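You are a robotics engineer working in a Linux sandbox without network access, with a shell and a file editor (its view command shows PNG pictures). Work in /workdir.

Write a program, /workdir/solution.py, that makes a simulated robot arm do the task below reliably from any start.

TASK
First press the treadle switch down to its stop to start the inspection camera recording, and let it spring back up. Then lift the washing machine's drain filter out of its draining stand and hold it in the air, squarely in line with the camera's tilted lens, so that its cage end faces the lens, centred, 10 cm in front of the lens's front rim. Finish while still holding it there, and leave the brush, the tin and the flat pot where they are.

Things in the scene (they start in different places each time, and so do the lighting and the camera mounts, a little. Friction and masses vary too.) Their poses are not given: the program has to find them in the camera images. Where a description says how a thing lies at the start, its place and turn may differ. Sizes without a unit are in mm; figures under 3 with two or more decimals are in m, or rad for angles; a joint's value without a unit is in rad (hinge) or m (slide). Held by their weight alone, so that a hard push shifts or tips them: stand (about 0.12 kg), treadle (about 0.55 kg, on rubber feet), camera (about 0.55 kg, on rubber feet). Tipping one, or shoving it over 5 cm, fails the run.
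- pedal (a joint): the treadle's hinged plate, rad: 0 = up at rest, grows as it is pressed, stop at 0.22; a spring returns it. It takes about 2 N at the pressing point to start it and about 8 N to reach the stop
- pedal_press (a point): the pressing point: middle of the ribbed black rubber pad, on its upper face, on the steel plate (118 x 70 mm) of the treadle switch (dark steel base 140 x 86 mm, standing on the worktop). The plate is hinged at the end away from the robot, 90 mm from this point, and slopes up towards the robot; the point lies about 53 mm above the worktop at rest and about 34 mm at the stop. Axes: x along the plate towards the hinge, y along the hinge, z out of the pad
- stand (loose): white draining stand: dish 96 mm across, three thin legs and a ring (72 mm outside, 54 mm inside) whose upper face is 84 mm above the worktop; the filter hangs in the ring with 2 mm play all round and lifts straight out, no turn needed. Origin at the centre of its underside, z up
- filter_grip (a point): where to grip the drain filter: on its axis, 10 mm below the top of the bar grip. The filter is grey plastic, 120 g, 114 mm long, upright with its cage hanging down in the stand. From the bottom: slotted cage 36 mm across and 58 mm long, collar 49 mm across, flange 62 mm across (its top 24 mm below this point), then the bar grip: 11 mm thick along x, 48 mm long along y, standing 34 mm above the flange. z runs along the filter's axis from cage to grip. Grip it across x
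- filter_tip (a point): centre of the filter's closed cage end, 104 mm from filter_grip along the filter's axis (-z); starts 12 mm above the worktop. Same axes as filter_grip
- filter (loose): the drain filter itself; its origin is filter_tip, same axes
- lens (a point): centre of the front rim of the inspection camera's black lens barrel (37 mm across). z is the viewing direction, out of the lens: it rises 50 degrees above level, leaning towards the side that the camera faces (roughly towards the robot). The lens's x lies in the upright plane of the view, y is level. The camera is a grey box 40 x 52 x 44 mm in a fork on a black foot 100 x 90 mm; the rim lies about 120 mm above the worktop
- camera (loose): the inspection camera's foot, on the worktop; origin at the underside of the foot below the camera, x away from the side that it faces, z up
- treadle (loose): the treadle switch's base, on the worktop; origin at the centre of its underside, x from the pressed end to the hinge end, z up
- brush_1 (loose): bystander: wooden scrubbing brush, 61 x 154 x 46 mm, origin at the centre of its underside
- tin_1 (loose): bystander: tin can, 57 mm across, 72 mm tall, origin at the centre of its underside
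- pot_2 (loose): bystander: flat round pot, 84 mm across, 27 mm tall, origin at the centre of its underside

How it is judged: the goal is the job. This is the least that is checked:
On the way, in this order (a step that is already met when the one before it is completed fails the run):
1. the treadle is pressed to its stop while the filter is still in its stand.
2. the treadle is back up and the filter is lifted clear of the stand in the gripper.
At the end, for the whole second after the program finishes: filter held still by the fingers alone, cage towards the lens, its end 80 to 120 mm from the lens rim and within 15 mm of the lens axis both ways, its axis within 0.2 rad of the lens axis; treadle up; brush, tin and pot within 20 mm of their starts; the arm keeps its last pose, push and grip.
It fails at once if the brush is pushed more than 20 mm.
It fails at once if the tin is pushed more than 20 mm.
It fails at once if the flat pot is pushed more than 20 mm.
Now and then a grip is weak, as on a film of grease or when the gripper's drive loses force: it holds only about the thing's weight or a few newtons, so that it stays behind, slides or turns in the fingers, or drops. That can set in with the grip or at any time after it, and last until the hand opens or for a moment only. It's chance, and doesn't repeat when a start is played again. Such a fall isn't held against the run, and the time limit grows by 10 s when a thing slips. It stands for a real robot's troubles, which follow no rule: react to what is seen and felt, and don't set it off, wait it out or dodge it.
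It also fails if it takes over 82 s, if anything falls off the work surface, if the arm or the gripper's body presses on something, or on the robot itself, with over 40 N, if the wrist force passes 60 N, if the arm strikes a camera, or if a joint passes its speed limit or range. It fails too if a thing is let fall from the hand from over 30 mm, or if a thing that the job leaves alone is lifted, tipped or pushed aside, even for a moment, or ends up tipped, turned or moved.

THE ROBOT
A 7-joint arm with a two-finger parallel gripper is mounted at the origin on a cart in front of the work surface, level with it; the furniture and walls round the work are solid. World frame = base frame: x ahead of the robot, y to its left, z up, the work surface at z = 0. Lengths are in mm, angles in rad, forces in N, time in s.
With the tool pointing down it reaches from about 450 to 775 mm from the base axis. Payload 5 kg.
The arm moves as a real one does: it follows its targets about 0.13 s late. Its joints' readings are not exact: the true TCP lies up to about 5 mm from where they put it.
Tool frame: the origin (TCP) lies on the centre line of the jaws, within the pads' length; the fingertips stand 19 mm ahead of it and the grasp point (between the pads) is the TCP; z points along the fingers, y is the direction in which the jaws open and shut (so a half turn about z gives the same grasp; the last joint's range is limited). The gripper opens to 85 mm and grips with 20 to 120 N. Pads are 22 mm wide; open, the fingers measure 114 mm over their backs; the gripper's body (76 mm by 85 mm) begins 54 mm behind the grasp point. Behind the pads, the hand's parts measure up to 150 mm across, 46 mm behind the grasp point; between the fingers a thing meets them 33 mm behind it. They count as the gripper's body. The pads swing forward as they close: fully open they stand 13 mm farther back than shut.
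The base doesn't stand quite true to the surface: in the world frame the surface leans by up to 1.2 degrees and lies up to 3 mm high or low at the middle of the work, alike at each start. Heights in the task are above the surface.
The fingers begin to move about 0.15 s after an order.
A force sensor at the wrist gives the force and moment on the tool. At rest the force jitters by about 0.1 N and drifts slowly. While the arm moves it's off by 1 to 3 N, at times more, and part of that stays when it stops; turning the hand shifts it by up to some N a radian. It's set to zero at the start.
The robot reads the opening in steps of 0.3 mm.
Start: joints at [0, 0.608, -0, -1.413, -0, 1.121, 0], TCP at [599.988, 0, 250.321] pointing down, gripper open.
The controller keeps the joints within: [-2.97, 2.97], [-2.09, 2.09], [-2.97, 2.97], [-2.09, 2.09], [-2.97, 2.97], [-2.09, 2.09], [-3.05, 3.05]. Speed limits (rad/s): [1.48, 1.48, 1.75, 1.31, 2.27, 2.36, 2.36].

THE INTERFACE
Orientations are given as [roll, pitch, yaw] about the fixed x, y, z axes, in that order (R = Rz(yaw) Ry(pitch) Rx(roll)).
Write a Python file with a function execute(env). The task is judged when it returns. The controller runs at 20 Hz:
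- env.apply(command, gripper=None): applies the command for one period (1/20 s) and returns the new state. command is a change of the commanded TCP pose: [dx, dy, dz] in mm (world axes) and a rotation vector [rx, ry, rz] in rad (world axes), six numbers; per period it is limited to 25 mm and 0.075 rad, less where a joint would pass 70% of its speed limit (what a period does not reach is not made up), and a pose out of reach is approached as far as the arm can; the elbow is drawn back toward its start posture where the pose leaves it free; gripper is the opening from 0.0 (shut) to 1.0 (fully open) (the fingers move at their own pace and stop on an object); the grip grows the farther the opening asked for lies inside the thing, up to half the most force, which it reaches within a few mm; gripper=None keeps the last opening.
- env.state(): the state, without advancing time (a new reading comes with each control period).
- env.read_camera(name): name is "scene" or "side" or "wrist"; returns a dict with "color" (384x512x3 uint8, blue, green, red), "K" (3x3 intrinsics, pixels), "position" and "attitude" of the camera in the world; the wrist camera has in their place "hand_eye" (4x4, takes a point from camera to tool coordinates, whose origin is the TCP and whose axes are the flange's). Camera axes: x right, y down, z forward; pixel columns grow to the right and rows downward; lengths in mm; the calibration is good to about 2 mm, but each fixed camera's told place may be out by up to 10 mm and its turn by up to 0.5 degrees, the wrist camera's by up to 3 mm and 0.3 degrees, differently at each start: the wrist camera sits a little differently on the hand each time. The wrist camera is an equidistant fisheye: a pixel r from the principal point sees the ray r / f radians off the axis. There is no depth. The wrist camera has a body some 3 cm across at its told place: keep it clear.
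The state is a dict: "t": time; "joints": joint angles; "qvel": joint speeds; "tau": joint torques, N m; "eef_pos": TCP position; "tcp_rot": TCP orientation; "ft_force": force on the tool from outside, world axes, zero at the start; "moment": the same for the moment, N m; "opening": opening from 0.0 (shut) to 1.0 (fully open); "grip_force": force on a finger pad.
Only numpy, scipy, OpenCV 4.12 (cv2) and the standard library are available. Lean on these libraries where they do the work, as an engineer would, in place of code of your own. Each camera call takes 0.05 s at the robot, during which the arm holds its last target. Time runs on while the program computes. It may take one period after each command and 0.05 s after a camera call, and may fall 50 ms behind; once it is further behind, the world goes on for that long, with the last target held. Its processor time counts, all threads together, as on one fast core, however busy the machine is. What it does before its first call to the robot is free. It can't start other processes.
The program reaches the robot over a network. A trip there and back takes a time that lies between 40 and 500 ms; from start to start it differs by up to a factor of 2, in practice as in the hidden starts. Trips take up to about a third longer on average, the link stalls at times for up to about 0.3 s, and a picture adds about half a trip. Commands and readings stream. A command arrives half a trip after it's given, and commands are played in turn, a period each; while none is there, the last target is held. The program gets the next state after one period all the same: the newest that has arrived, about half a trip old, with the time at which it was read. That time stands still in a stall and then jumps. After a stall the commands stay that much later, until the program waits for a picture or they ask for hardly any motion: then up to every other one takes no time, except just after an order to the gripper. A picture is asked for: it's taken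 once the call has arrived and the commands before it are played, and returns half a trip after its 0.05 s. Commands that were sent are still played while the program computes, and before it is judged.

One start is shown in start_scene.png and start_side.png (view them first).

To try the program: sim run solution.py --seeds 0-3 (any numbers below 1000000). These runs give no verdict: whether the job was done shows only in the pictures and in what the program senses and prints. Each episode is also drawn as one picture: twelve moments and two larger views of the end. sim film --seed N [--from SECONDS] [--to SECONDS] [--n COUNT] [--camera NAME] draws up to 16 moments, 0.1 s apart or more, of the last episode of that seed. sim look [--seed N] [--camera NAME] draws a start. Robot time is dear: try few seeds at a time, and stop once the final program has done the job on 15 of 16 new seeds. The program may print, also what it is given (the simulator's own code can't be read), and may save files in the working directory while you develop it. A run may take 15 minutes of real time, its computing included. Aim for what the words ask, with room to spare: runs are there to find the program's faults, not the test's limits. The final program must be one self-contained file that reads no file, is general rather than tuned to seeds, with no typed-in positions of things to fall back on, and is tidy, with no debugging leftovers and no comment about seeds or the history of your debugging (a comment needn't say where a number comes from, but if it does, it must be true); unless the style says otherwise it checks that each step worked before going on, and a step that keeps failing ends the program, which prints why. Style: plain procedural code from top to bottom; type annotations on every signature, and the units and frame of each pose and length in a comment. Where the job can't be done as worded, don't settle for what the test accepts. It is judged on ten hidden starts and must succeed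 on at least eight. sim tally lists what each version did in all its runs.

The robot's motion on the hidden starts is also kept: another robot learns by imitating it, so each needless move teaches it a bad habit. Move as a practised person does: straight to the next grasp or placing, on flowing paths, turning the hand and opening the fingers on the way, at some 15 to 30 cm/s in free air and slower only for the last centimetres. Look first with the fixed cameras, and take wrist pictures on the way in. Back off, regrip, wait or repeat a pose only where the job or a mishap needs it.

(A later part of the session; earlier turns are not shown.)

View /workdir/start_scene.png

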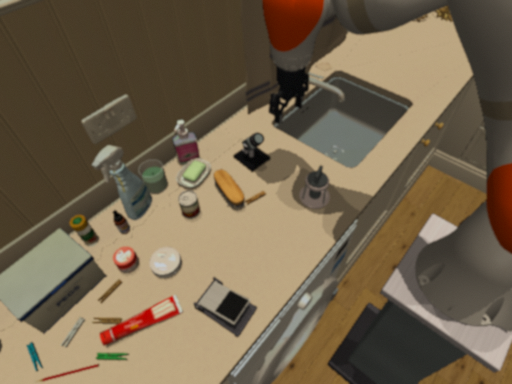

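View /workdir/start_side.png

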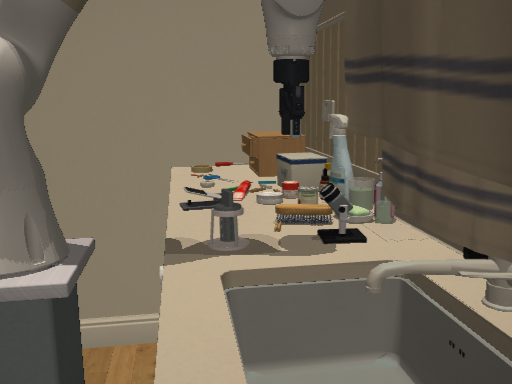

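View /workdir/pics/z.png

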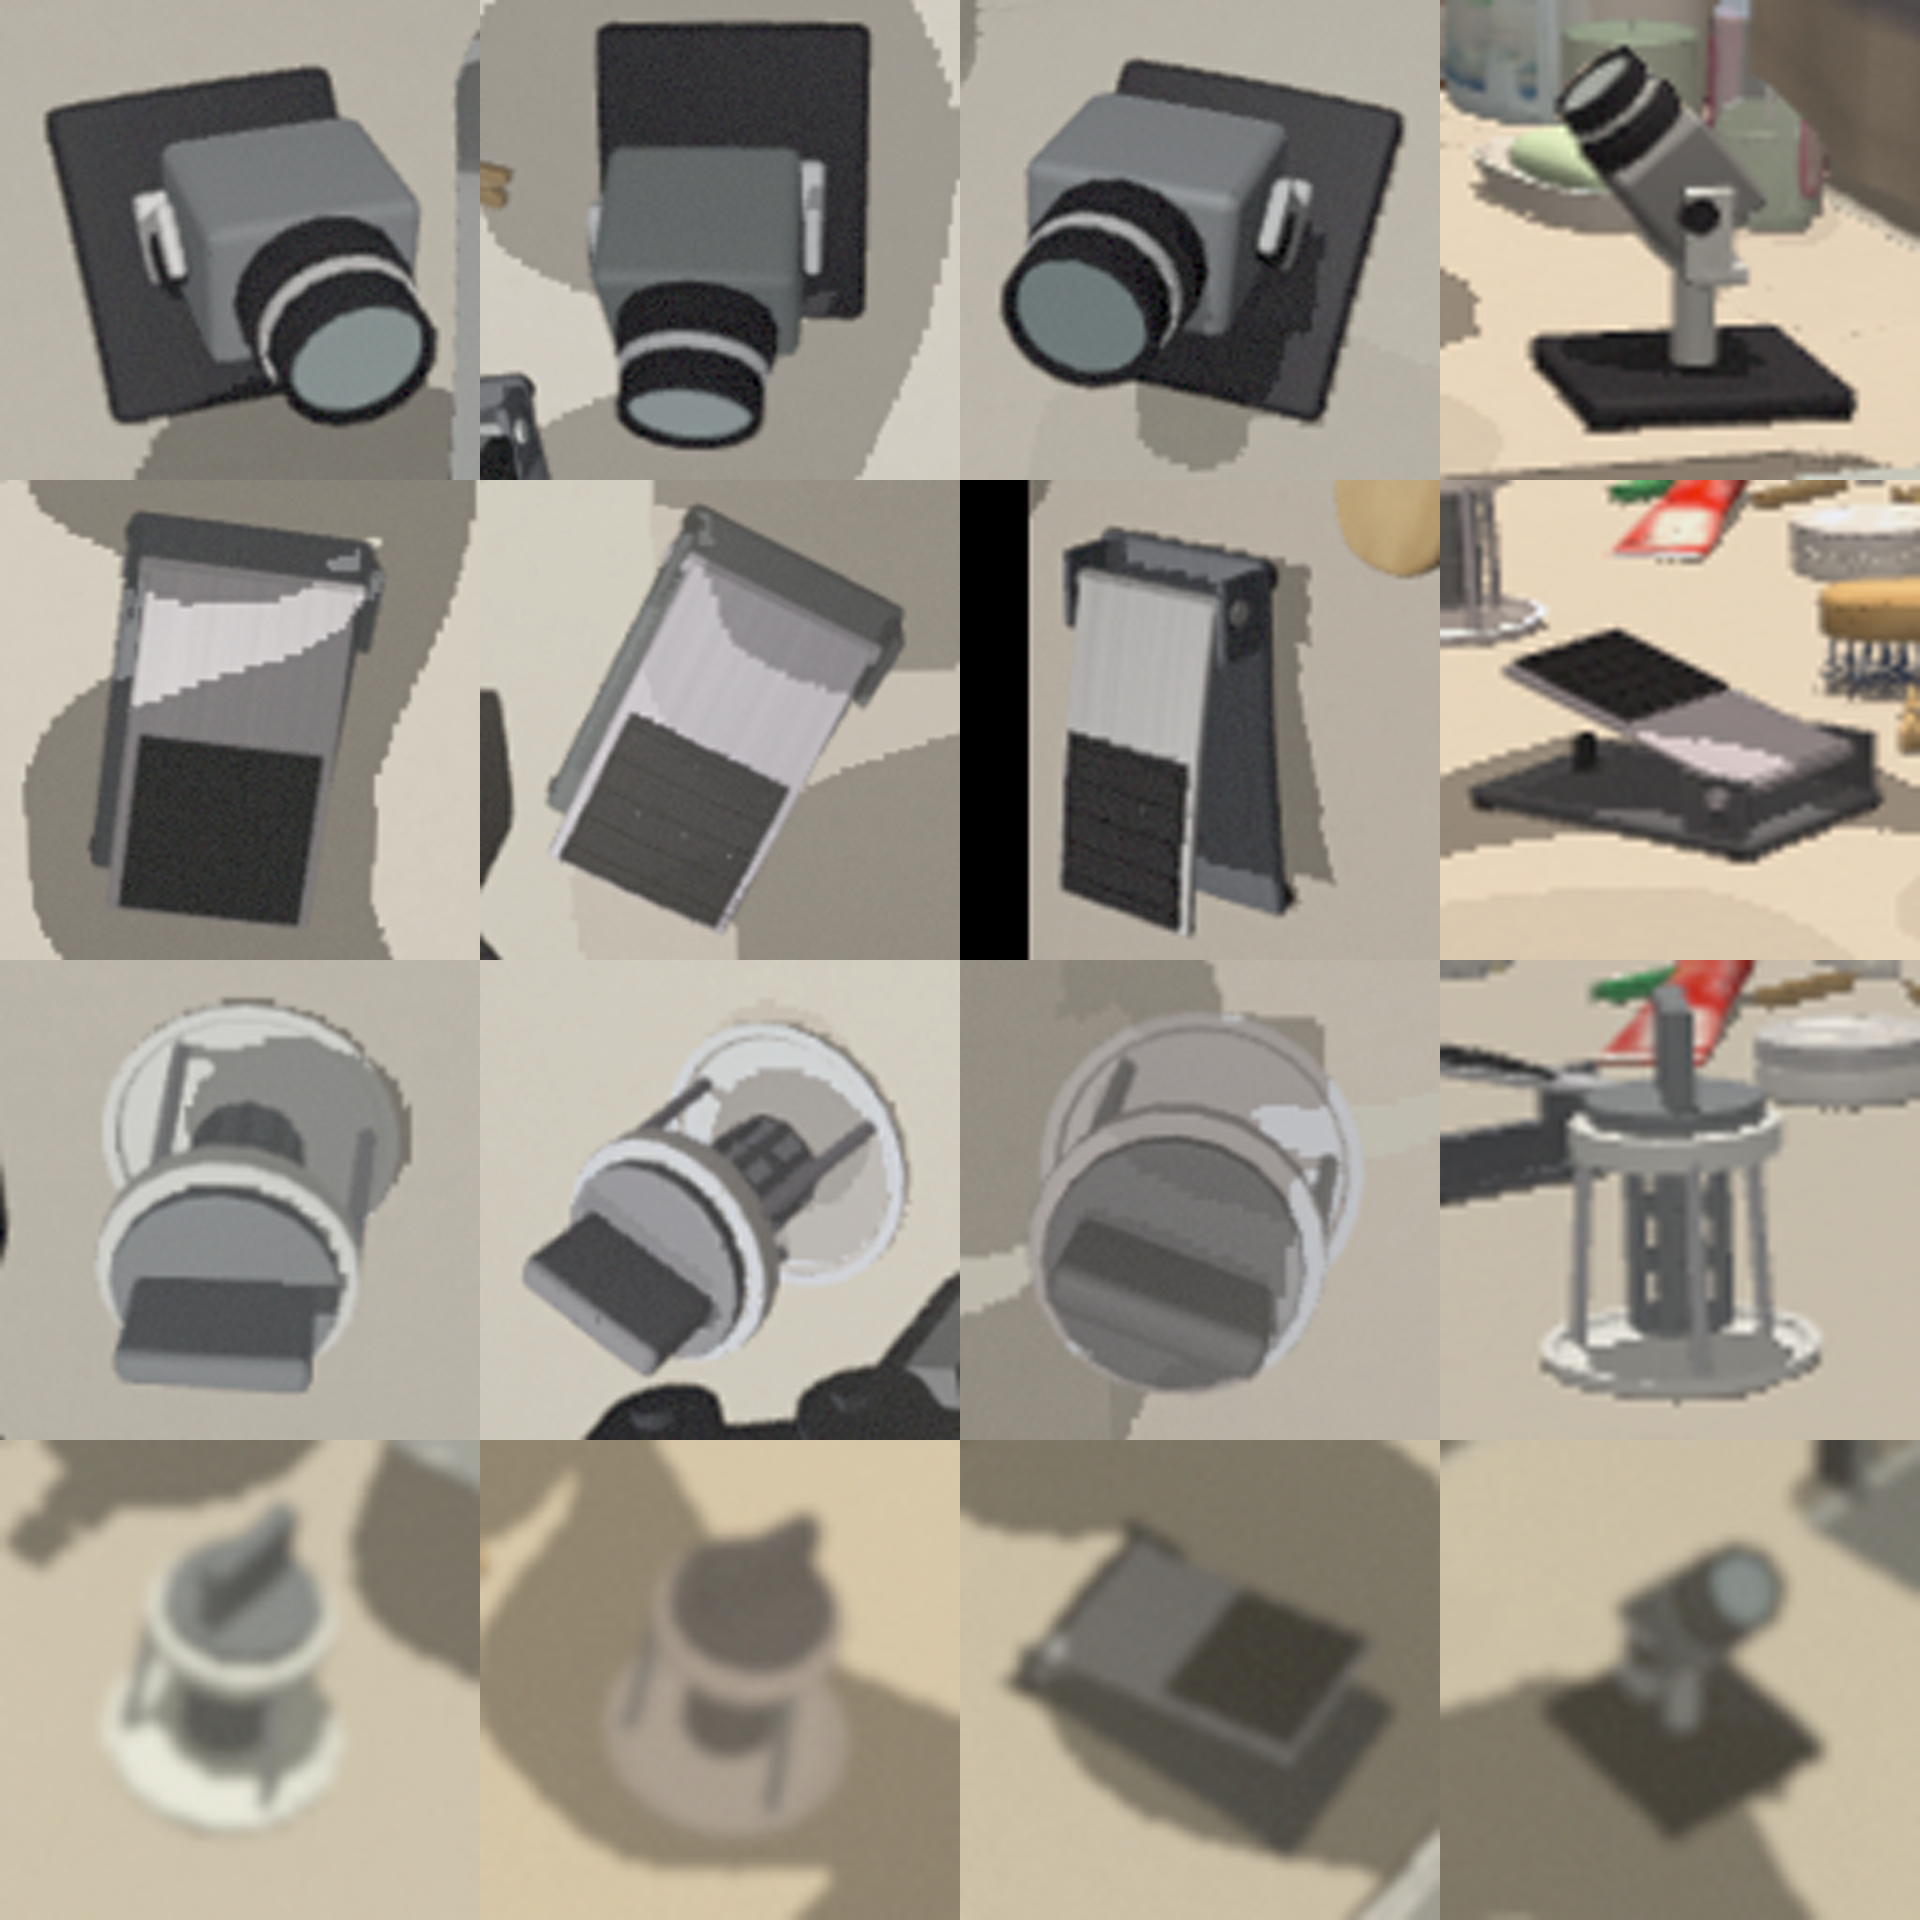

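```bash
cd /workdir; cat > dev/bp.py <<'E'
import pickle,numpy as np
from scipy.spatial.transform import Rotation as Ro
def cam(d,n):
    c=d[n]
    if n=='wrist':
        T=np.eye(4);T[:3,:3]=Ro.from_euler('xyz',d['state']['tcp_rot']).as_matrix();T[:3,3]=d['state']['eef_pos'];T=T@c['hand_eye']
    else:
        T=np.eye(4);T[:3,:3]=Ro.from_euler('xyz',c['attitude']).as_matrix();T[:3,3]=c['position']
    return T,c['K']
def bp(d,n,u,v,z):
    T,K=cam(d,n);x=(u-K[0,2])/K[0,0];y=(v-K[1,2])/K[1,1]
    if n=='wrist':
        r=np.hypot(x,y);ray=np.array([x/r*np.sin(r),y/r*np.sin(r),np.cos(r)])
    else: ray=np.array([x,y,1])
    w=T[:3,:3]@ray;return T[:3,3]+w*(z-T[2,3])/w[2]
if __name__=='__main__':
    D=[pickle.load(open(f'data/s{i}.pkl','rb')) for i in range(16)]
    print('pad',bp(D[3],'wrist',266,261,53),bp(D[3],'scene',324,178,53))
    print('lens',bp(D[3],'wrist',269,137,120),bp(D[3],'scene',288,135,120))
    print('stand',bp(D[3],'scene',268,262,92))
    for s,u,v in [(12,214,234),(0,349,109),(5,344,47),(15,384,48),(6,169,80),(2,232,85)]: print(s,bp(D[s],'wrist',u,v,120))
E
python dev/bp.py
```

```text
pad [494.32938191 -10.48262625  53.        ] [481.29930381   2.56366611  53.        ]
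lens [647.61747219 -10.3638755  120.        ] [640.72139799  -2.96055131 120.        ]
stand [394.59246862 338.27837376  92.        ]
12 [558.75565602  39.94738497 120.        ]
0 [673.71673979 -79.65315007 120.        ]
5 [728.57608174 -74.88133686 120.        ]
15 [ 731.98374145 -112.79034656  120.        ]
6 [699.16995454  75.46809999 120.        ]
2 [692.1601771   20.72924133 120.        ]
```

```bash
cd /workdir; cat > dev/tour.py <<'E'
import pickle, numpy as np
from scipy.spatial.transform import Rotation as Ro
def execute(env):
    log=[];shots=[]
    s=env.state(); cur={'p':s['eef_pos'].copy(),'R':Ro.from_euler('xyz',s['tcp_rot'])}
    def step(p,R,g=None):
        s=env.apply(np.r_[p-cur['p'],(R*cur['R'].inv()).as_rotvec()],g);cur['p']=p;cur['R']=R
        log.append((p.copy(),R.as_rotvec(),s));return s
    def move(p,R,g=None,wait=8):
        p=np.array(p,float);p0=cur['p'];R0=cur['R'];rv=(R*R0.inv()).as_rotvec()
        n=int(20*max(np.linalg.norm(p-p0)/130,np.linalg.norm(rv)/.55))+4
        for i in range(1,n+1):
            u=i/n;u=u*u*(3-2*u);step(p0+(p-p0)*u,Ro.from_rotvec(rv*u)*R0,g)
        for i in range(wait): step(p,R,g)
    def shot(names=('wrist',)):
        d={n:env.read_camera(n) for n in names};d['state']=env.state();shots.append(d)
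        s=d['state'];print(round(s['t'],2),(s['eef_pos']-cur['p']).round(2),(Ro.from_euler('xyz',s['tcp_rot'])*cur['R'].inv()).as_rotvec().round(4),s['joints'].round(2),s['ft_force'].round(1))
    def rot(yaw,tilt): return Ro.from_euler('z',yaw,degrees=True)*Ro.from_euler('y',tilt,degrees=True)*Ro.from_euler('x',np.pi)
    shot(('wrist','scene','side'))
    move([520,-10,240],rot(0,0),0.5);shot()
    move([620,-110,190],rot(-70,25),0.5);shot()
    move([500,-70,130],rot(-70,25),0.0);shot()
    move([494,-10,95],rot(0,0),0.0);shot()
    p=cur['p'].copy();f0=env.state()['ft_force'][2]
    for i in range(200):
        p=p-[0,0,1.0 if p[2]>62 else .2];s=step(p,cur['R'])
        if s['ft_force'][2]-f0>16:break
    for i in range(10): step(p,cur['R'])
    shot(('wrist','side'))
    move([494,-10,110],rot(0,0),0.0,0)
    move([400,330,230],rot(40,10),0.5);shot()
    move([395+40*.3,335+40,170],rot(75,40),0.5);shot()
    pickle.dump((log,shots),open('/workdir/data/tour3.pkl','wb'))
E
sim run dev/tour.py --seeds 3; python - <<'E'
import pickle,cv2,numpy as np
log,shots=pickle.load(open('/workdir/data/tour3.pkl','rb'))
ims=[d['wrist']['color'] for d in shots]+[shots[5]['side']['color']]
cv2.imwrite('/workdir/pics/z.png',cv2.resize(np.vstack([np.hstack(ims[i*3:i*3+3]) for i in range(3)]),None,fx=1.3,fy=1.3))
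for p,r,s in log:
    if p[2]<95.1: print(round(s['t'],3),p[2].round(2),s['eef_pos'].round(2),s['ft_force'].round(1),round(s['opening'],3),round(s['grip_force'],1))
E
```

View /workdir/pics/z.png

```text
seed 3: ran (26.45 s)
  peaks (forces smoothed over 0.04 s; joint_speed as a share of its limit): {'wrist_N': 57.55, 'joint_speed': 0.47}
  printed:
    1.12 [-0.  0.  0.] [-0.  0.  0.] [ 0.    0.61  0.   -1.41  0.    1.12  0.  ] [ 0.1  0.  -0.1]
    2.79 [0. 0. 0.] [-0. -0.  0.] [-0.02  0.45 -0.   -1.69  0.    1.   -0.02] [ 0.1 -0.6 -0.8]
    6.22 [-0.   -0.02  0.01] [ 0. -0. -0.] [-0.33  0.92  0.   -1.09  0.34  1.42  0.8 ] [ 0.1 -0.5 -0.3]
    8.33 [-0.01 -0.01  0.  ] [0. 0. 0.] [-0.39  0.75  0.09 -1.6   0.31  1.08  0.72] [ 0.2 -0.6 -0.6]
    11.79 [0.01 0.   0.  ] [-0. -0.  0.] [-0.13  0.65  0.14 -1.85 -0.14  0.65  0.09] [-0.2 -0.4 -0.7]
    17.96 [-0.43  0.11  0.74] [0.     0.0017 0.0001] [-0.04  0.74  0.03 -1.85 -0.04  0.56  0.01] [-18.1   1.9  54.5]
    22.52 [-0.01 -0.   -0.01] [-0.  0.  0.] [ 0.6   0.57  0.14 -1.55 -0.07  1.2   0.05] [-0.1 -0.3 -0.6]
    25.02 [-0.02 -0.    0.01] [-0.0001  0.     -0.    ] [ 0.87  1.03  0.01 -1.04 -0.28  1.72 -0.37] [-0.3 -0.1 -0.5]
seed 3 drawn, picture: /workdir/pics/film_19_3.png
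1 run
10.783 95.04 [494.6  -16.22  98.58] [-0.6  0.2 -0.7] 0.0 0.0
10.833 95.0 [494.49 -15.12  97.95] [-0.8  0.5 -0.3] 0.0 0.0
10.883 95.0 [494.4  -14.12  97.38] [-0.2 -0.1 -0.7] 0.0 0.0
10.917 95.0 [494.33 -13.5   97.02] [-0.5 -0.5 -0.3] 0.0 0.0
10.967 95.0 [494.25 -12.66  96.54] [-0.1 -0.  -0.7] 0.0 0.0
11.017 95.0 [494.18 -11.93  96.13] [ 0.1 -0.3 -0.4] 0.0 0.0
11.067 95.0 [494.11 -11.32  95.77] [-0.1  0.  -0.7] 0.0 0.0
11.083 95.0 [494.1  -11.15  95.67] [ 0.1  0.3 -1. ] 0.0 0.0
11.2 95.0 [494.02 -10.29  95.19] [-0.1  0.2 -0.4] 0.0 0.0
11.25 95.0 [493.99 -10.12  95.09] [-0.5 -0.1 -0.6] 0.0 0.0
11.842 94.0 [494.01  -9.96  95.01] [-0.3 -0.1 -1. ] 0.0 0.0
11.883 93.0 [494.    -9.97  95.  ] [-0.2 -0.2 -0.6] 0.0 0.0
11.933 92.0 [494.   -10.    95.01] [-0.  -0.3 -0.9] 0.0 0.0
11.992 91.0 [494. -10.  95.] [-0.1 -0.2 -0.9] 0.0 0.0
12.05 90.0 [494.   -10.01  95.  ] [-0.3 -0.3 -0.9] 0.0 0.0
12.1 89.0 [494.02 -10.04  94.88] [-0.3 -0.4 -0.3] 0.0 0.0
12.142 88.0 [494.01 -10.03  94.59] [-0.  -0.  -0.8] 0.0 0.0
12.192 87.0 [494.   -10.01  94.28] [-0.  -0.2 -0.4] 0.0 0.0
12.25 86.0 [494.02 -10.01  93.8 ] [ 0.1 -0.3 -0.3] 0.0 0.0
12.3 85.0 [494.02 -10.01  93.12] [-0.3 -0.2 -0.3] 0.0 0.0
12.342 84.0 [494.02 -10.01  92.41] [-0.2 -0.5 -0.3] 0.0 0.0
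12.392 83.0 [494.01 -10.01  91.49] [-0.1 -0.  -0.1] 0.0 0.0
12.425 82.0 [494.01 -10.    90.85] [-0.1 -0.6 -0.3] 0.0 0.0
12.458 81.0 [494.   -10.    90.19] [-0.2 -0.4 -0.7] 0.0 0.0
12.508 80.0 [494.  -10.   89.2] [-0.5  0.1 -0.6] 0.0 0.0
12.575 79.0 [494.01 -10.    87.88] [ 0.2  0.2 -0.5] 0.0 0.0
12.617 78.0 [494.   -10.    87.05] [ 0.3 -0.1 -0.7] 0.0 0.0
12.667 77.0 [494.   -10.    86.04] [-0.2 -0.2 -0.4] 0.0 0.0
12.717 76.0 [494.   -10.01  85.05] [-0.3 -0.  -0.3] 0.0 0.0
12.767 75.0 [494.   -10.    84.05] [-0.2 -0.4 -0.2] 0.0 0.0
12.808 74.0 [494.   -10.    83.21] [-0.4 -0.1  0.2] 0.0 0.0
12.858 73.0 [494.   -10.    82.21] [-0.3  0.  -0.6] 0.0 0.0
12.908 72.0 [494.01 -10.    81.22] [ 0.2  0.1 -0.7] 0.0 0.0
12.958 71.0 [494.   -10.    80.22] [ 0.3 -0.2 -0.6] 0.0 0.0
13.008 70.0 [494.   -10.    79.22] [-0.  -0.1 -0.6] 0.0 0.0
13.058 69.0 [494.   -10.    78.21] [-0.2 -0.1 -0.5] 0.0 0.0
13.133 68.0 [494.   -10.    76.72] [-0.2 -0.4 -0.2] 0.0 0.0
13.183 67.0 [494.   -10.01  75.71] [-0.1 -0.2 -0.5] 0.0 0.0
13.242 66.0 [494.   -10.    74.55] [-0.3 -0.5 -0.5] 0.0 0.0
13.292 65.0 [494.   -10.    73.55] [-0.6 -0.4 -0. ] 0.0 0.3
13.308 64.0 [494.   -10.    73.22] [-1.1  0.1  2.4] 0.0 1.2
13.358 63.0 [493.92  -9.99  72.23] [-1.9  0.2  2.8] 0.0 1.3
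13.4 62.0 [493.9   -9.98  71.41] [-2.4  0.1  3.2] 0.0 1.4
13.45 61.8 [493.87  -9.98  70.4 ] [-2.2  0.2  3.4] 0.0 1.6
13.5 61.6 [493.86  -9.98  69.41] [-2.3  0.7  3.8] 0.0 1.7
13.55 61.4 [493.85  -9.97  68.41] [-3.2  0.6  3.9] 0.0 1.9
13.633 61.2 [493.82  -9.96  66.74] [-3.2  0.7  4.4] 0.0 2.1
13.683 61.0 [493.79  -9.97  65.74] [-2.8  0.5  5. ] 0.0 2.2
13.733 60.8 [493.77  -9.96  64.74] [-4.2  0.3  5.1] 0.0 2.4
13.775 60.6 [493.75  -9.96  63.9 ] [-4.7  0.4  6. ] 0.0 2.5
13.825 60.4 [493.71  -9.95  62.99] [-4.4  0.4  5.8] 0.0 2.6
13.892 60.2 [493.69  -9.95  62.21] [-4.7  0.7  5.6] -0.0 2.7
13.942 60.0 [493.64  -9.94  61.85] [-5.1  1.1  5.9] 0.0 2.8
13.967 59.8 [493.66  -9.94  61.71] [-3.9  0.7  5.8] -0.0 2.8
14.008 59.6 [493.69  -9.94  61.51] [-4.6  0.9  6.1] -0.0 2.8
14.058 59.4 [493.67  -9.95  61.28] [-5.4  1.1  6.3] -0.0 2.9
14.108 59.2 [493.63  -9.94  61.06] [-5.4  1.4  6. ] -0.0 2.9
14.158 59.0 [493.61  -9.94  60.85] [-5.7  1.5  6.4] -0.0 2.9
14.217 58.8 [493.6   -9.93  60.6 ] [-4.2  1.2  6.1] -0.0 2.9
14.275 58.6 [493.65  -9.94  60.39] [-5.1  1.2  6. ] -0.0 3.0
14.325 58.4 [493.63  -9.94  60.18] [-5.3  1.2  6.2] -0.0 3.0
14.383 58.2 [493.6   -9.94  59.94] [-5.5  1.2  6.4] -0.0 3.1
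14.433 58.0 [493.57  -9.93  59.73] [-5.5  1.2  6.6] -0.0 3.1
14.492 57.8 [493.64  -9.94  59.52] [-5.   1.2  6.4] -0.0 3.1
14.542 57.6 [493.62  -9.93  59.32] [-5.7  1.2  6.4] -0.0 3.2
14.542 57.4 [493.62  -9.93  59.32] [-5.7  1.2  6.4] -0.0 3.2
14.592 57.2 [493.59  -9.92  59.11] [-6.   1.3  6.6] -0.0 3.2
14.65 57.0 [493.56  -9.93  58.87] [-6.4  1.1  6.5] -0.0 3.2
14.7 56.8 [493.54  -9.92  58.67] [-6.7  1.6  6.7] -0.0 3.3
14.767 56.6 [493.52  -9.91  58.39] [-5.3  1.   6.3] -0.0 3.2
14.817 56.4 [493.59  -9.93  58.21] [-6.3  1.   6.7] -0.0 3.3
14.892 56.2 [493.57  -9.92  57.91] [-6.4  1.4  6.9] -0.0 3.4
14.933 56.0 [493.56  -9.92  57.74] [-6.5  1.2  6.8] -0.0 3.4
14.933 55.8 [493.56  -9.92  57.74] [-6.5  1.2  6.8] -0.0 3.4
14.933 55.6 [493.56  -9.92  57.74] [-6.5  1.2  6.8] -0.0 3.4
14.933 55.4 [493.56  -9.92  57.74] [-6.5  1.2  6.8] -0.0 3.4
14.933 55.2 [493.56  -9.92  57.74] [-6.5  1.2  6.8] -0.0 3.4
15.183 55.0 [493.54  -9.92  56.74] [-6.3  1.2  7.3] -0.0 3.6
15.242 54.8 [493.52  -9.92  56.55] [-6.7  1.1  7.5] -0.0 3.6
15.292 54.6 [493.51  -9.92  56.46] [-6.5  1.1  7.6] -0.0 3.6
15.342 54.4 [493.5   -9.91  56.4 ] [-6.7  1.2  7.7] -0.0 3.6
15.392 54.2 [493.49  -9.91  56.3 ] [-6.7  1.3  7.7] -0.0 3.6
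15.408 54.0 [493.49  -9.92  56.26] [-6.9  1.2  7.6] -0.0 3.7
15.417 53.8 [493.49  -9.91  56.23] [-6.2  1.2  7.3] -0.0 3.6
15.467 53.6 [493.55  -9.92  56.08] [-5.9  1.   7.3] -0.0 3.6
15.575 53.4 [493.55  -9.93  55.67] [-5.9  0.8  7.1] -0.0 3.7
15.617 53.2 [493.56  -9.92  55.51] [-5.9  1.1  7.7] -0.0 3.7
15.667 53.0 [493.55  -9.92  55.31] [-5.6  1.2  7.8] -0.0 3.8
15.75 52.8 [493.55  -9.92  54.99] [-5.5  1.   7.7] -0.0 3.8
15.8 52.6 [493.55  -9.92  54.78] [-5.6  1.   7.8] -0.0 3.8
15.833 52.4 [493.54  -9.93  54.65] [-5.5  0.8  7.8] -0.0 3.9
15.883 52.2 [493.54  -9.92  54.44] [-5.8  0.9  7.9] -0.0 3.9
15.95 52.0 [493.54  -9.92  54.18] [-5.8  1.   8.2] -0.0 3.9
15.992 51.8 [493.55  -9.93  54.02] [-5.8  0.8  8. ] -0.0 4.0
16.033 51.6 [493.54  -9.92  53.85] [-6.2  0.8  7.9] -0.0 4.0
16.083 51.4 [493.54  -9.93  53.65] [-6.1  1.   7.6] -0.0 4.0
16.133 51.2 [493.54  -9.92  53.45] [-6.1  0.8  8. ] -0.0 4.1
16.183 51.0 [493.54  -9.92  53.25] [-6.1  0.6  8.1] -0.0 4.1
16.225 50.8 [493.54  -9.93  53.09] [-6.3  0.9  8.4] -0.0 4.1
16.275 50.6 [493.54  -9.92  52.89] [-6.3  1.   8.4] -0.0 4.2
16.342 50.4 [493.53  -9.93  52.65] [-7.4  1.1 12.9] -0.0 6.5
16.392 50.2 [493.52  -9.91  52.49] [-8.5  1.1 16.7] 0.0 8.2
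16.442 50.2 [493.52  -9.91  52.35] [-9.2  1.4 20. ] 0.0 9.9
16.492 50.2 [493.52  -9.91  52.2 ] [-10.3   1.3  23.4] 0.0 11.7
16.542 50.2 [493.52  -9.91  52.05] [-11.2   1.4  27. ] 0.0 13.4
16.592 50.2 [493.53  -9.9   51.91] [-12.1   1.7  30.4] 0.0 15.2
16.642 50.2 [493.54  -9.9   51.77] [-13.1   1.9  34.2] 0.0 17.0
16.692 50.2 [493.54  -9.89  51.62] [-13.9   1.6  37.4] 0.0 18.8
16.742 50.2 [493.55  -9.9   51.49] [-14.6   1.6  41.1] 0.0 20.5
16.767 50.2 [493.55  -9.9   51.41] [-15.2   1.7  42.9] 0.0 21.4
16.817 50.2 [493.56  -9.89  51.27] [-16.2   1.7  46.3] 0.0 23.2
16.858 50.2 [493.56  -9.89  51.15] [-16.8   1.9  49.1] 0.0 24.7
18.008 51.21 [493.56  -9.9   50.94] [-18.1   2.1  54.4] 0.0 27.2
18.067 54.01 [493.56  -9.9   50.94] [-18.1   1.8  54.6] 0.0 27.2
18.108 58.28 [493.56  -9.9   50.94] [-18.3   1.8  54.4] 0.0 27.2
18.158 63.7 [493.56  -9.9   50.94] [-18.2   1.9  54.6] 0.0 27.2
18.208 69.93 [493.56  -9.89  50.94] [-18.1   2.1  54.5] 0.0 27.2
18.267 76.66 [493.53  -9.89  51.05] [-17.3   2.1  51. ] 0.0 25.6
18.308 83.54 [493.53  -9.88  51.3 ] [-15.8   2.1  44.9] 0.0 22.5
18.358 90.27 [493.51  -9.89  51.96] [-11.5   2.   27.7] 0.0 14.2
```

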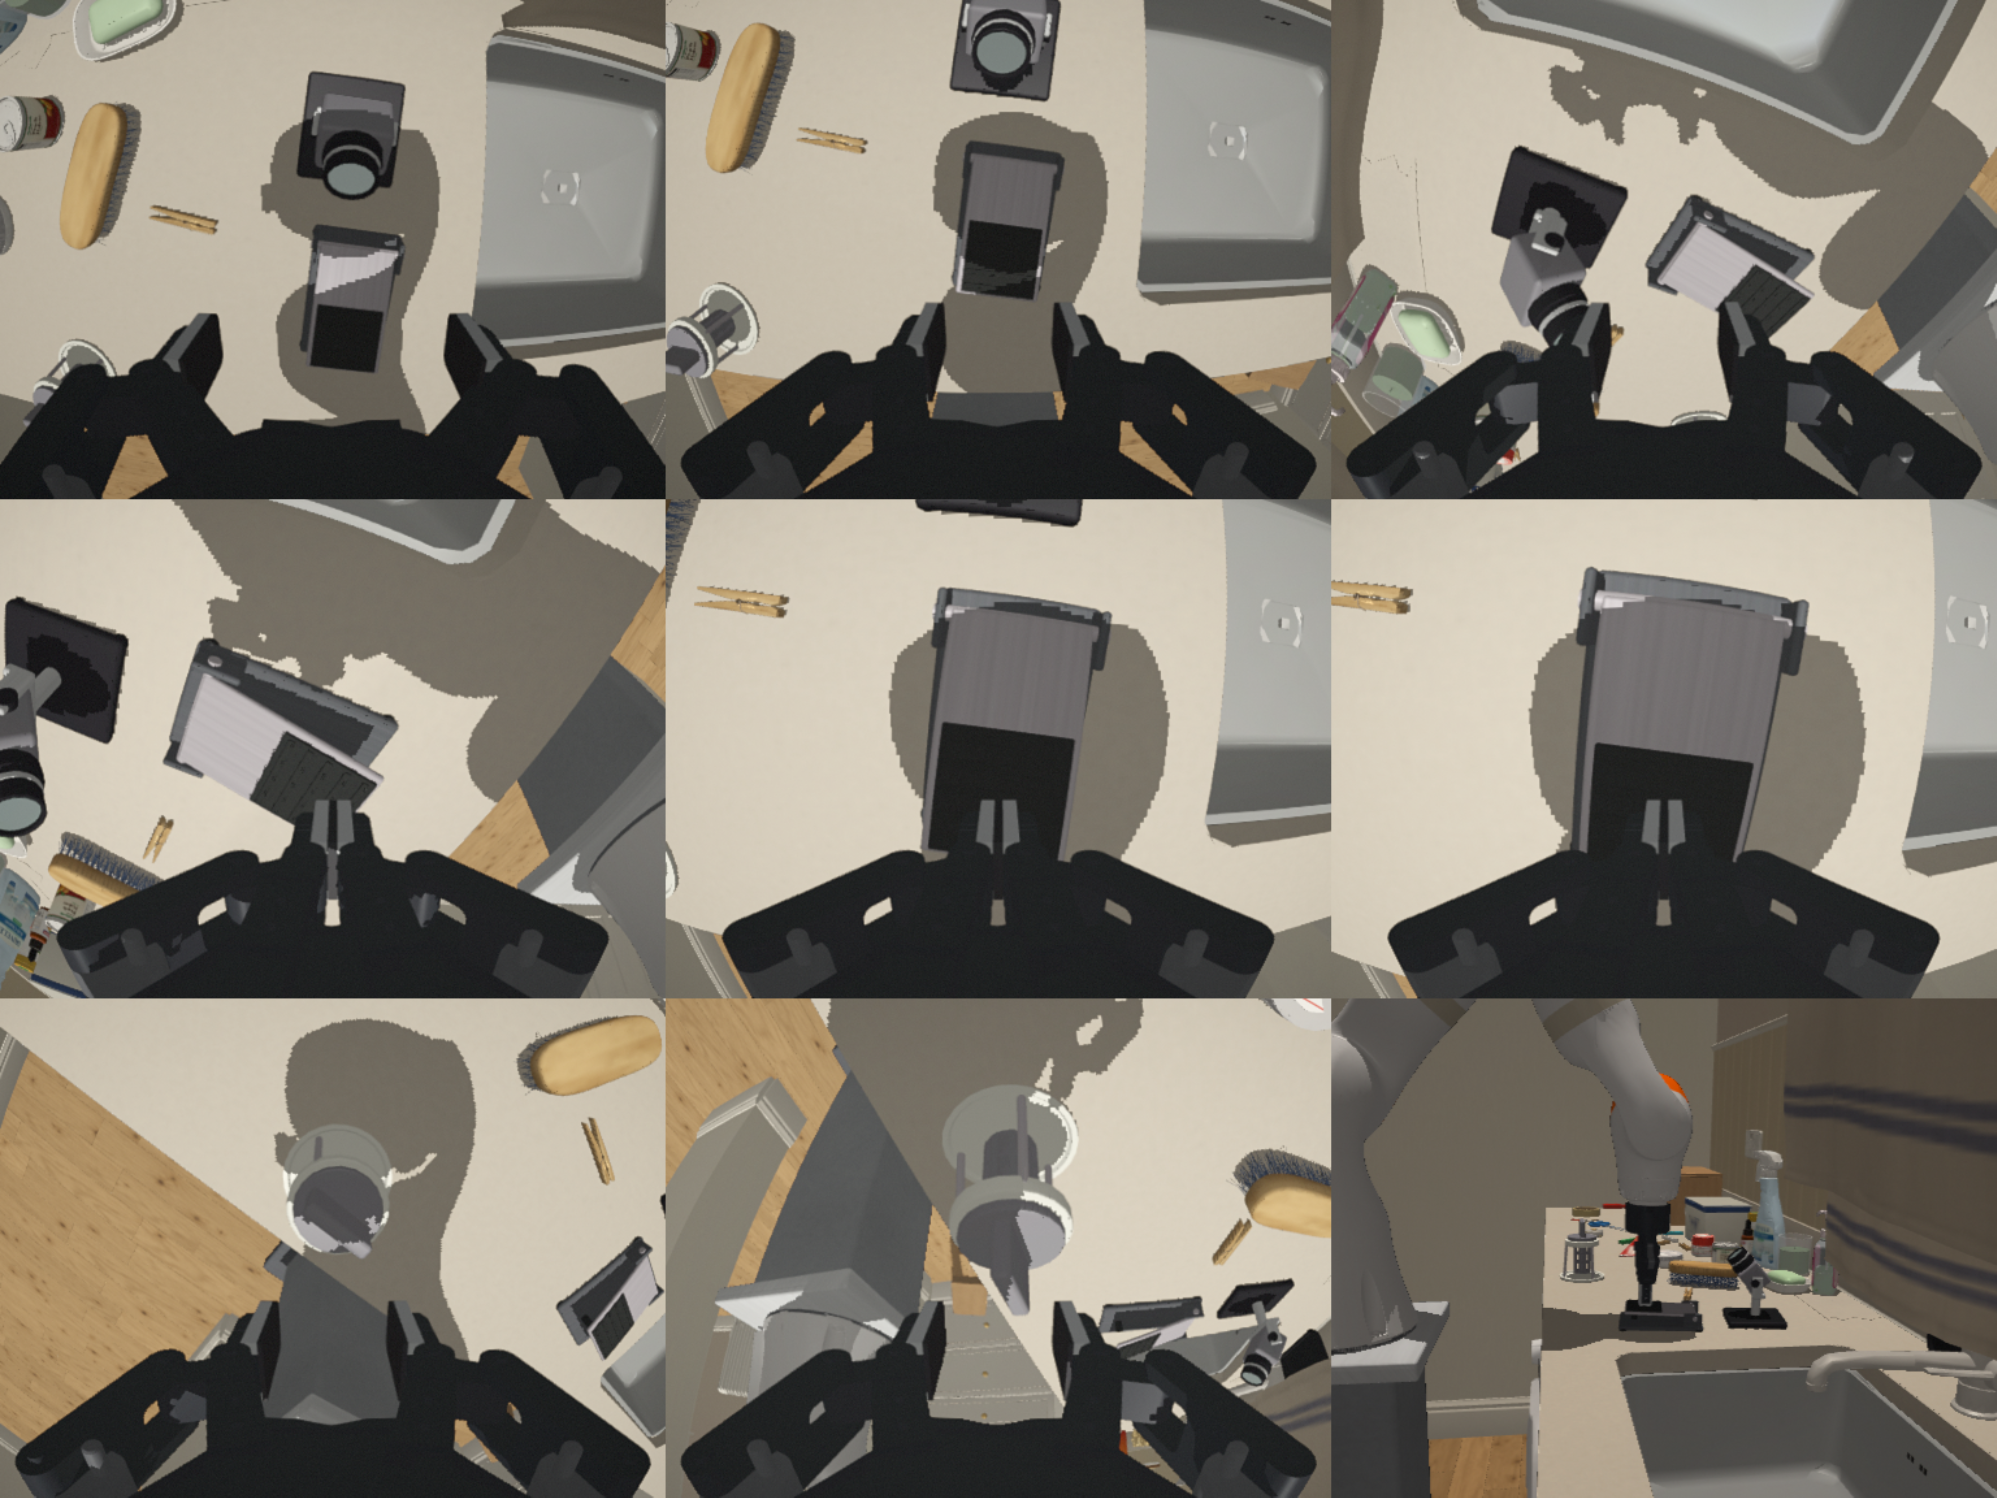

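```bash
cd /workdir; cat > dev/vis.py <<'E'
from typing import Any, NamedTuple
import cv2
import numpy as np
from scipy.spatial.transform import Rotation
Array = np.ndarray

def pose(position=(0,0,0), rotvec=(0,0,0)):
    T=np.eye(4);T[:3,:3]=Rotation.from_rotvec(rotvec).as_matrix();T[:3,3]=position;return T
def pose_rpy(position,rpy):
    T=np.eye(4);T[:3,:3]=Rotation.from_euler('xyz',rpy).as_matrix();T[:3,3]=position;return T
def carry(T,p): return p@T[:3,:3].T+T[:3,3]
def unit(v): return v/(np.linalg.norm(v,axis=-1,keepdims=True)+1e-12)

class Part(NamedTuple):
    round: bool
    frame: Array
    half: Array
    tone: float
def box(frame,x,half_y,z,tone,y=0.):
    return Part(False,frame@pose(((x[0]+x[1])/2,y,(z[0]+z[1])/2)),np.array([(x[1]-x[0])/2,half_y,(z[1]-z[0])/2]),tone)
def cylinder(frame,r,z,tone):
    return Part(True,frame@pose((0,0,(z[0]+z[1])/2)),np.array([r,r,(z[1]-z[0])/2]),tone)
TABLE=0.7
class View(NamedTuple):
    frame: Array
    K: Array
    fisheye: bool
    slope: Array
    free: Array
    color: Array
def make_view(shot,tcp=None,opening=1.0):
    fish='hand_eye' in shot
    frame=tcp@shot['hand_eye'] if fish else pose_rpy(shot['position'],shot['attitude'])
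    grey=cv2.GaussianBlur(np.log(cv2.cvtColor(shot['color'],cv2.COLOR_BGR2GRAY).astype(np.float32)+25),(0,0),0.7)
    slope=np.dstack([cv2.Sobel(grey,cv2.CV_32F,1,0,scale=1/8),cv2.Sobel(grey,cv2.CV_32F,0,1,scale=1/8)])
    free=np.ones(grey.shape,np.uint8)
    if fish:
        w=12+75*opening
        for s in (-1,1):
            cv2.fillPoly(free,[np.int32([(255+s*(w-16),226),(255+s*(w+24),226),(255+s*(w+60),262),(255+s*(w+110),272),(255+s*256,325),(255+s*256,384),(255,384),(255,316),(255+s*(w-16),316)])],0)
    return View(frame,shot['K'],fish,slope*free[...,None],free,shot['color'])
def project(v,P):
    c=(P-v.frame[:3,3])@v.frame[:3,:3]
    if v.fisheye:
        r=np.hypot(c[...,0],c[...,1])+1e-9; s=np.arctan2(r,c[...,2])/r
    else: s=1/np.maximum(c[...,2],1.0)
    return c[...,:2]*s[...,None]*v.K[0,0]+v.K[:2,2]
def rays(v,uv):
    xy=(uv-v.K[:2,2])/v.K[0,0]
    if v.fisheye:
        r=np.linalg.norm(xy,axis=1,keepdims=True)+1e-9; d=np.hstack([xy*np.sin(r)/r,np.cos(r)])
    else: d=unit(np.c_[xy,np.ones(len(xy))])
    return d@v.frame[:3,:3].T
def cast(parts,eye,d,up):
    depth=np.full(len(d),np.inf);which=np.full(len(d),-1);shade=np.full(len(d),TABLE)
    for i,p in enumerate(parts):
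        R=p.frame[:3,:3];o=(eye-p.frame[:3,3])@R;e=d@R+1e-12;u=up@R
        near=(-np.sign(e)*p.half-o)/e;far=(np.sign(e)*p.half-o)/e
        if p.round:
            a=e[:,0]**2+e[:,1]**2;b=e[:,:2]@o[:2];disc=b*b-a*(o[:2]@o[:2]-p.half[0]**2)
            root=np.sqrt(np.maximum(disc,0))
            near[:,0]=near[:,1]=(-b-root)/a;far[:,0]=far[:,1]=(-b+root)/a
        t=np.maximum(np.maximum(near[:,0],near[:,1]),near[:,2])
        hit=np.flatnonzero((t<np.minimum(np.minimum(far[:,0],far[:,1]),far[:,2]))&(t<depth))
        face=near[hit].argmax(1);rise=-np.sign(e[hit,face])*u[face]
        if p.round: rise=np.where(face==2,rise,(o[:2]+t[hit,None]*e[hit,:2])@u[:2]/p.half[0])
        depth[hit]=t[hit];which[hit]=i;shade[hit]=p.tone*(0.7+0.3*rise)
    return depth,which,shade
def outline(p,eye,gap):
    h=p.half;P=[];T=[]
    def along(a): 
        n=max(1,int(2*a/gap));return (np.arange(n)+.5)/n*2*a-a
    if p.round:
        a=along(np.pi*h[0])/h[0];c,s=np.cos(a),np.sin(a)
        for z in (-h[2],h[2]): P.append(np.c_[h[0]*c,h[0]*s,z+0*a]);T.append(np.c_[-s,c,0*a])
        o=(eye-p.frame[:3,3])@p.frame[:3,:3];dist=np.hypot(o[0],o[1])
        if dist>h[0] and h[2]>1.5:
            z=along(h[2])
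            for a in np.arctan2(o[1],o[0])+np.array([-1,1])*np.arccos(h[0]/dist):
                P.append(np.c_[0*z+h[0]*np.cos(a),0*z+h[0]*np.sin(a),z]);T.append(np.tile([0,0,1.],(len(z),1)))
    else:
        for k in range(3):
            if h[k]<4: continue
            s=along(h[k]-2);q=np.empty((4,len(s),3));q[...,k]=s
            q[...,k-1]=h[k-1]*np.array([[1],[1],[-1],[-1]]);q[...,k-2]=h[k-2]*np.array([[1],[-1],[1],[-1]])
            P.append(q.reshape(-1,3));T.append(np.tile(np.eye(3)[k],(4*len(s),1)))
    return carry(p.frame,np.vstack(P)),np.vstack(T)@p.frame[:3,:3].T
def edges(v,parts,T,gap):
    """points (thing frame), image normal towards brighter side, weight"""
    eye=carry(np.linalg.inv(T),v.frame[:3,3]);o=[outline(p,eye,gap) for p in parts]
    P=np.vstack([a for a,_ in o]);t=np.vstack([b for _,b in o]);own=np.repeat(np.arange(len(o)),[len(a) for a,_ in o])
    uv=project(v,carry(T,P));n=unit(project(v,carry(T,P+t))-uv)[:,::-1]*[1,-1]
    d=rays(v,np.vstack([uv+.3*n,uv-.3*n]))@T[:3,:3]
    depth,which,shade=(a.reshape(2,-1) for a in cast(parts,eye,d,T[2,:3]))
    c=np.log((shade[0]+.1)/(shade[1]+.1))
    rng=np.linalg.norm(P-eye,axis=1)
    keep=((which==own)&(np.abs(depth-rng)<1+0.004*rng)).any(0)&(np.abs(c)>.12)
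    return P[keep],(n*np.sign(c)[:,None])[keep],np.minimum(np.abs(c[keep])/.5,1),own[keep]
def sample(img,uv):
    return cv2.remap(img,uv.astype(np.float32),None,cv2.INTER_LINEAR)
def match(v,uv,n,reach):
    s=np.arange(-reach-.5,reach+.6,.5)
    g=(sample(v.slope,uv[:,None]+s[:,None]*n[:,None])*n[:,None]).sum(2)
    mid=g[:,1:-1];peak=(mid>=g[:,:-2])&(mid>g[:,2:])&(mid>.008)
    merit=peak*mid/(np.abs(mid)+.03)/(1+(s[1:-1]/reach)**2)
    k=merit.argmax(1);i=np.arange(len(k));a,b,c=g[i,k],g[i,k+1],g[i,k+2]
    found=merit[i,k]>0
    off=s[k+1]+.25*(a-c)/np.minimum(a-2*b+c,-1e-9)
    return np.where(found,off,0),found*np.abs(b)/(np.abs(b)+.02)
def nudged(T,d):
    return T@pose(d[:3],d[3:])
def fit(views,parts,T,slack,reaches=(6,4,2.5,2),gap=4.):
    T0=T;x=np.zeros(6);slack=np.array(slack,float)
    for reach in reaches:
        J=[];r=[];w=[];seen=0
        for v in views:
            P,n,wt,_=edges(v,parts,T,gap);uv=project(v,carry(T,P))
            if not len(P): continue
            off,q=match(v,uv,n,reach);vis=sample(v.free,uv[None])[0]>0
            J.append(np.stack([((project(v,carry(nudged(T,e*1e-3),P))-uv)*n).sum(1)*1e3 for e in np.eye(6)],1));r.append(off);w.append(wt*q*vis);seen+=(wt*vis).sum()
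        J,r,w=np.vstack(J),np.hstack(r),np.hstack(w);d=np.zeros(6)
        for sc in np.geomspace(reach,max(.5,reach/4),6):
            k=w/(1+((r-J@d)/sc)**2)**2*.3
            d=np.linalg.solve((J.T*k)@J+np.diag(slack**-2),(J.T*k)@r-x/slack**2)
        x+=d;T=nudged(T0,x)
    return T,float(((w>0)*np.minimum(w*2,1)*(np.abs(r-J@d)<1)).sum()/max(len(w),1))
def draw(v,parts,T,size=480,gap=3.,pad=12):
    P,n,w,_=edges(v,parts,T,gap);uv=project(v,carry(T,P))
    c=(uv.min(0)+uv.max(0))/2;s=size/((uv.max(0)-uv.min(0)).max()+2*pad)
    M=np.array([[s,0,size/2-s*c[0]],[0,s,size/2-s*c[1]]])
    im=cv2.warpAffine((255*(v.color/255.)**.7).astype(np.uint8),M,(size,size),flags=cv2.INTER_CUBIC)
    for q,k in zip(uv@M[:,:2].T+M[:,2],w): cv2.circle(im,(int(round(q[0])),int(round(q[1]))),1,(0,0,255) if k>.6 else (0,255,255),-1)
    return im
I=np.eye(4)
TD=dict(base=10,hx=55,hz=26,ang=.25,p0=-117,p1=1,pt=2,pb=-2,d0=-116,d1=-64,dw=32,dt=4,cx0=38,cx1=68,cz=34,cy=39.5,cw=2)
def treadle(d=TD):
    H=pose((d['hx'],0,d['hz']),(0,d['ang'],0))
    return [box(I,(-70,70),43,(2,d['base']),.17),box(H,(d['p0'],d['p1']),35,(d['pb'],d['pt']),.55),box(H,(d['d0'],d['d1']),d['dw'],(d['pt'],d['dt']),.07)]+[box(I,(d['cx0'],d['cx1']),d['cw'],(d['base'],d['cz']),.17,s*d['cy']) for s in(-1,1)]
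CD=dict(f0=-50,f1=50,fz=10,lx=-35,lz=120,g=15,r0=18.5,a=-11,b=-14,rb=19,r1=20,c=-31,e=-75)
def camera(d=CD):
    L=pose((d['lx'],0,d['lz']),(0,-np.radians(40),0))
    return [box(I,(d['f0'],d['f1']),45,(2,d['fz']),.09),cylinder(L,d['g'],(0,.3),.45),cylinder(L,d['r0'],(d['a'],0),.06),cylinder(L,d['rb'],(d['b'],d['a']),.6),cylinder(L,d['r1'],(d['c'],d['b']),.06),box(L,(-20,20),26,(d['e'],d['c']),.35),cylinder(I,7,(d['fz'],48),.55)]
FD=dict(rc=18,f0=72,rf=31,bt=114,bw=5.5,bl=24,r0=76,dz=6,rr=36,rd=48,t=0)
def filt(d=FD,F=I):
    return [cylinder(F,d['rc'],(d['t'],58),.3),cylinder(F,24.5,(58,d['f0']),.33),cylinder(F,d['rf'],(d['f0'],80),.33),box(F,(-d['bw'],d['bw']),d['bl'],(80,d['bt']),.33)]
def stand(d=FD):
    return filt(d,pose((0,0,12)))+[cylinder(I,d['rr'],(d['r0'],84),.85),cylinder(I,d['rd'],(0,d['dz']),.85)]
def wview(d): return make_view(d['wrist'],pose_rpy(d['state']['eef_pos'],d['state']['tcp_rot']),d['state']['opening'])
E
cat > dev/t1.py <<'E'
import sys,pickle,time;sys.path.insert(0,'dev')
from vis import *
log,shots=pickle.load(open('data/tour3.pkl','rb'))
V=[wview(d) for d in shots]
sl=[30,30,8,.01,.01,.3]
rows=[]
for parts,T,ids in [(treadle(),pose((527,-14,0),(0,0,-.12)),[0,2,3,4]),(camera(),pose((683,-14,0),(0,0,-.11)),[0,1,2,3]),(stand(),pose((400,318,0),(0,0,0)),[6,7,1,0])]:
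    t=time.time();T,q=fit([V[i] for i in ids],parts,T,sl,(14,10,8,6,4,2.5,2));print(time.time()-t,q,T[:3,3],Rotation.from_matrix(T[:3,:3]).as_euler('xyz',True))
    rows.append(np.hstack([draw(V[i],parts,T) for i in ids]))
cv2.imwrite('pics/z.png',np.vstack(rows))
E
python dev/t1.py
```

View /workdir/pics/z.png

```text
0.0435028076171875 0.41532928666460583 [519.77502929 -13.95971728   0.79283283] [-0.2708305  -0.30017324 -7.74734624]
0.05582261085510254 0.43358808728230286 [684.75930388 -14.80182308   3.84576616] [ 0.24313108 -1.04987963 -7.02853242]
0.056051015853881836 0.3555836191857244 [401.76541587 329.07242757   2.32158248] [ 0.19000759 -0.23549013 -1.905168  ]
```

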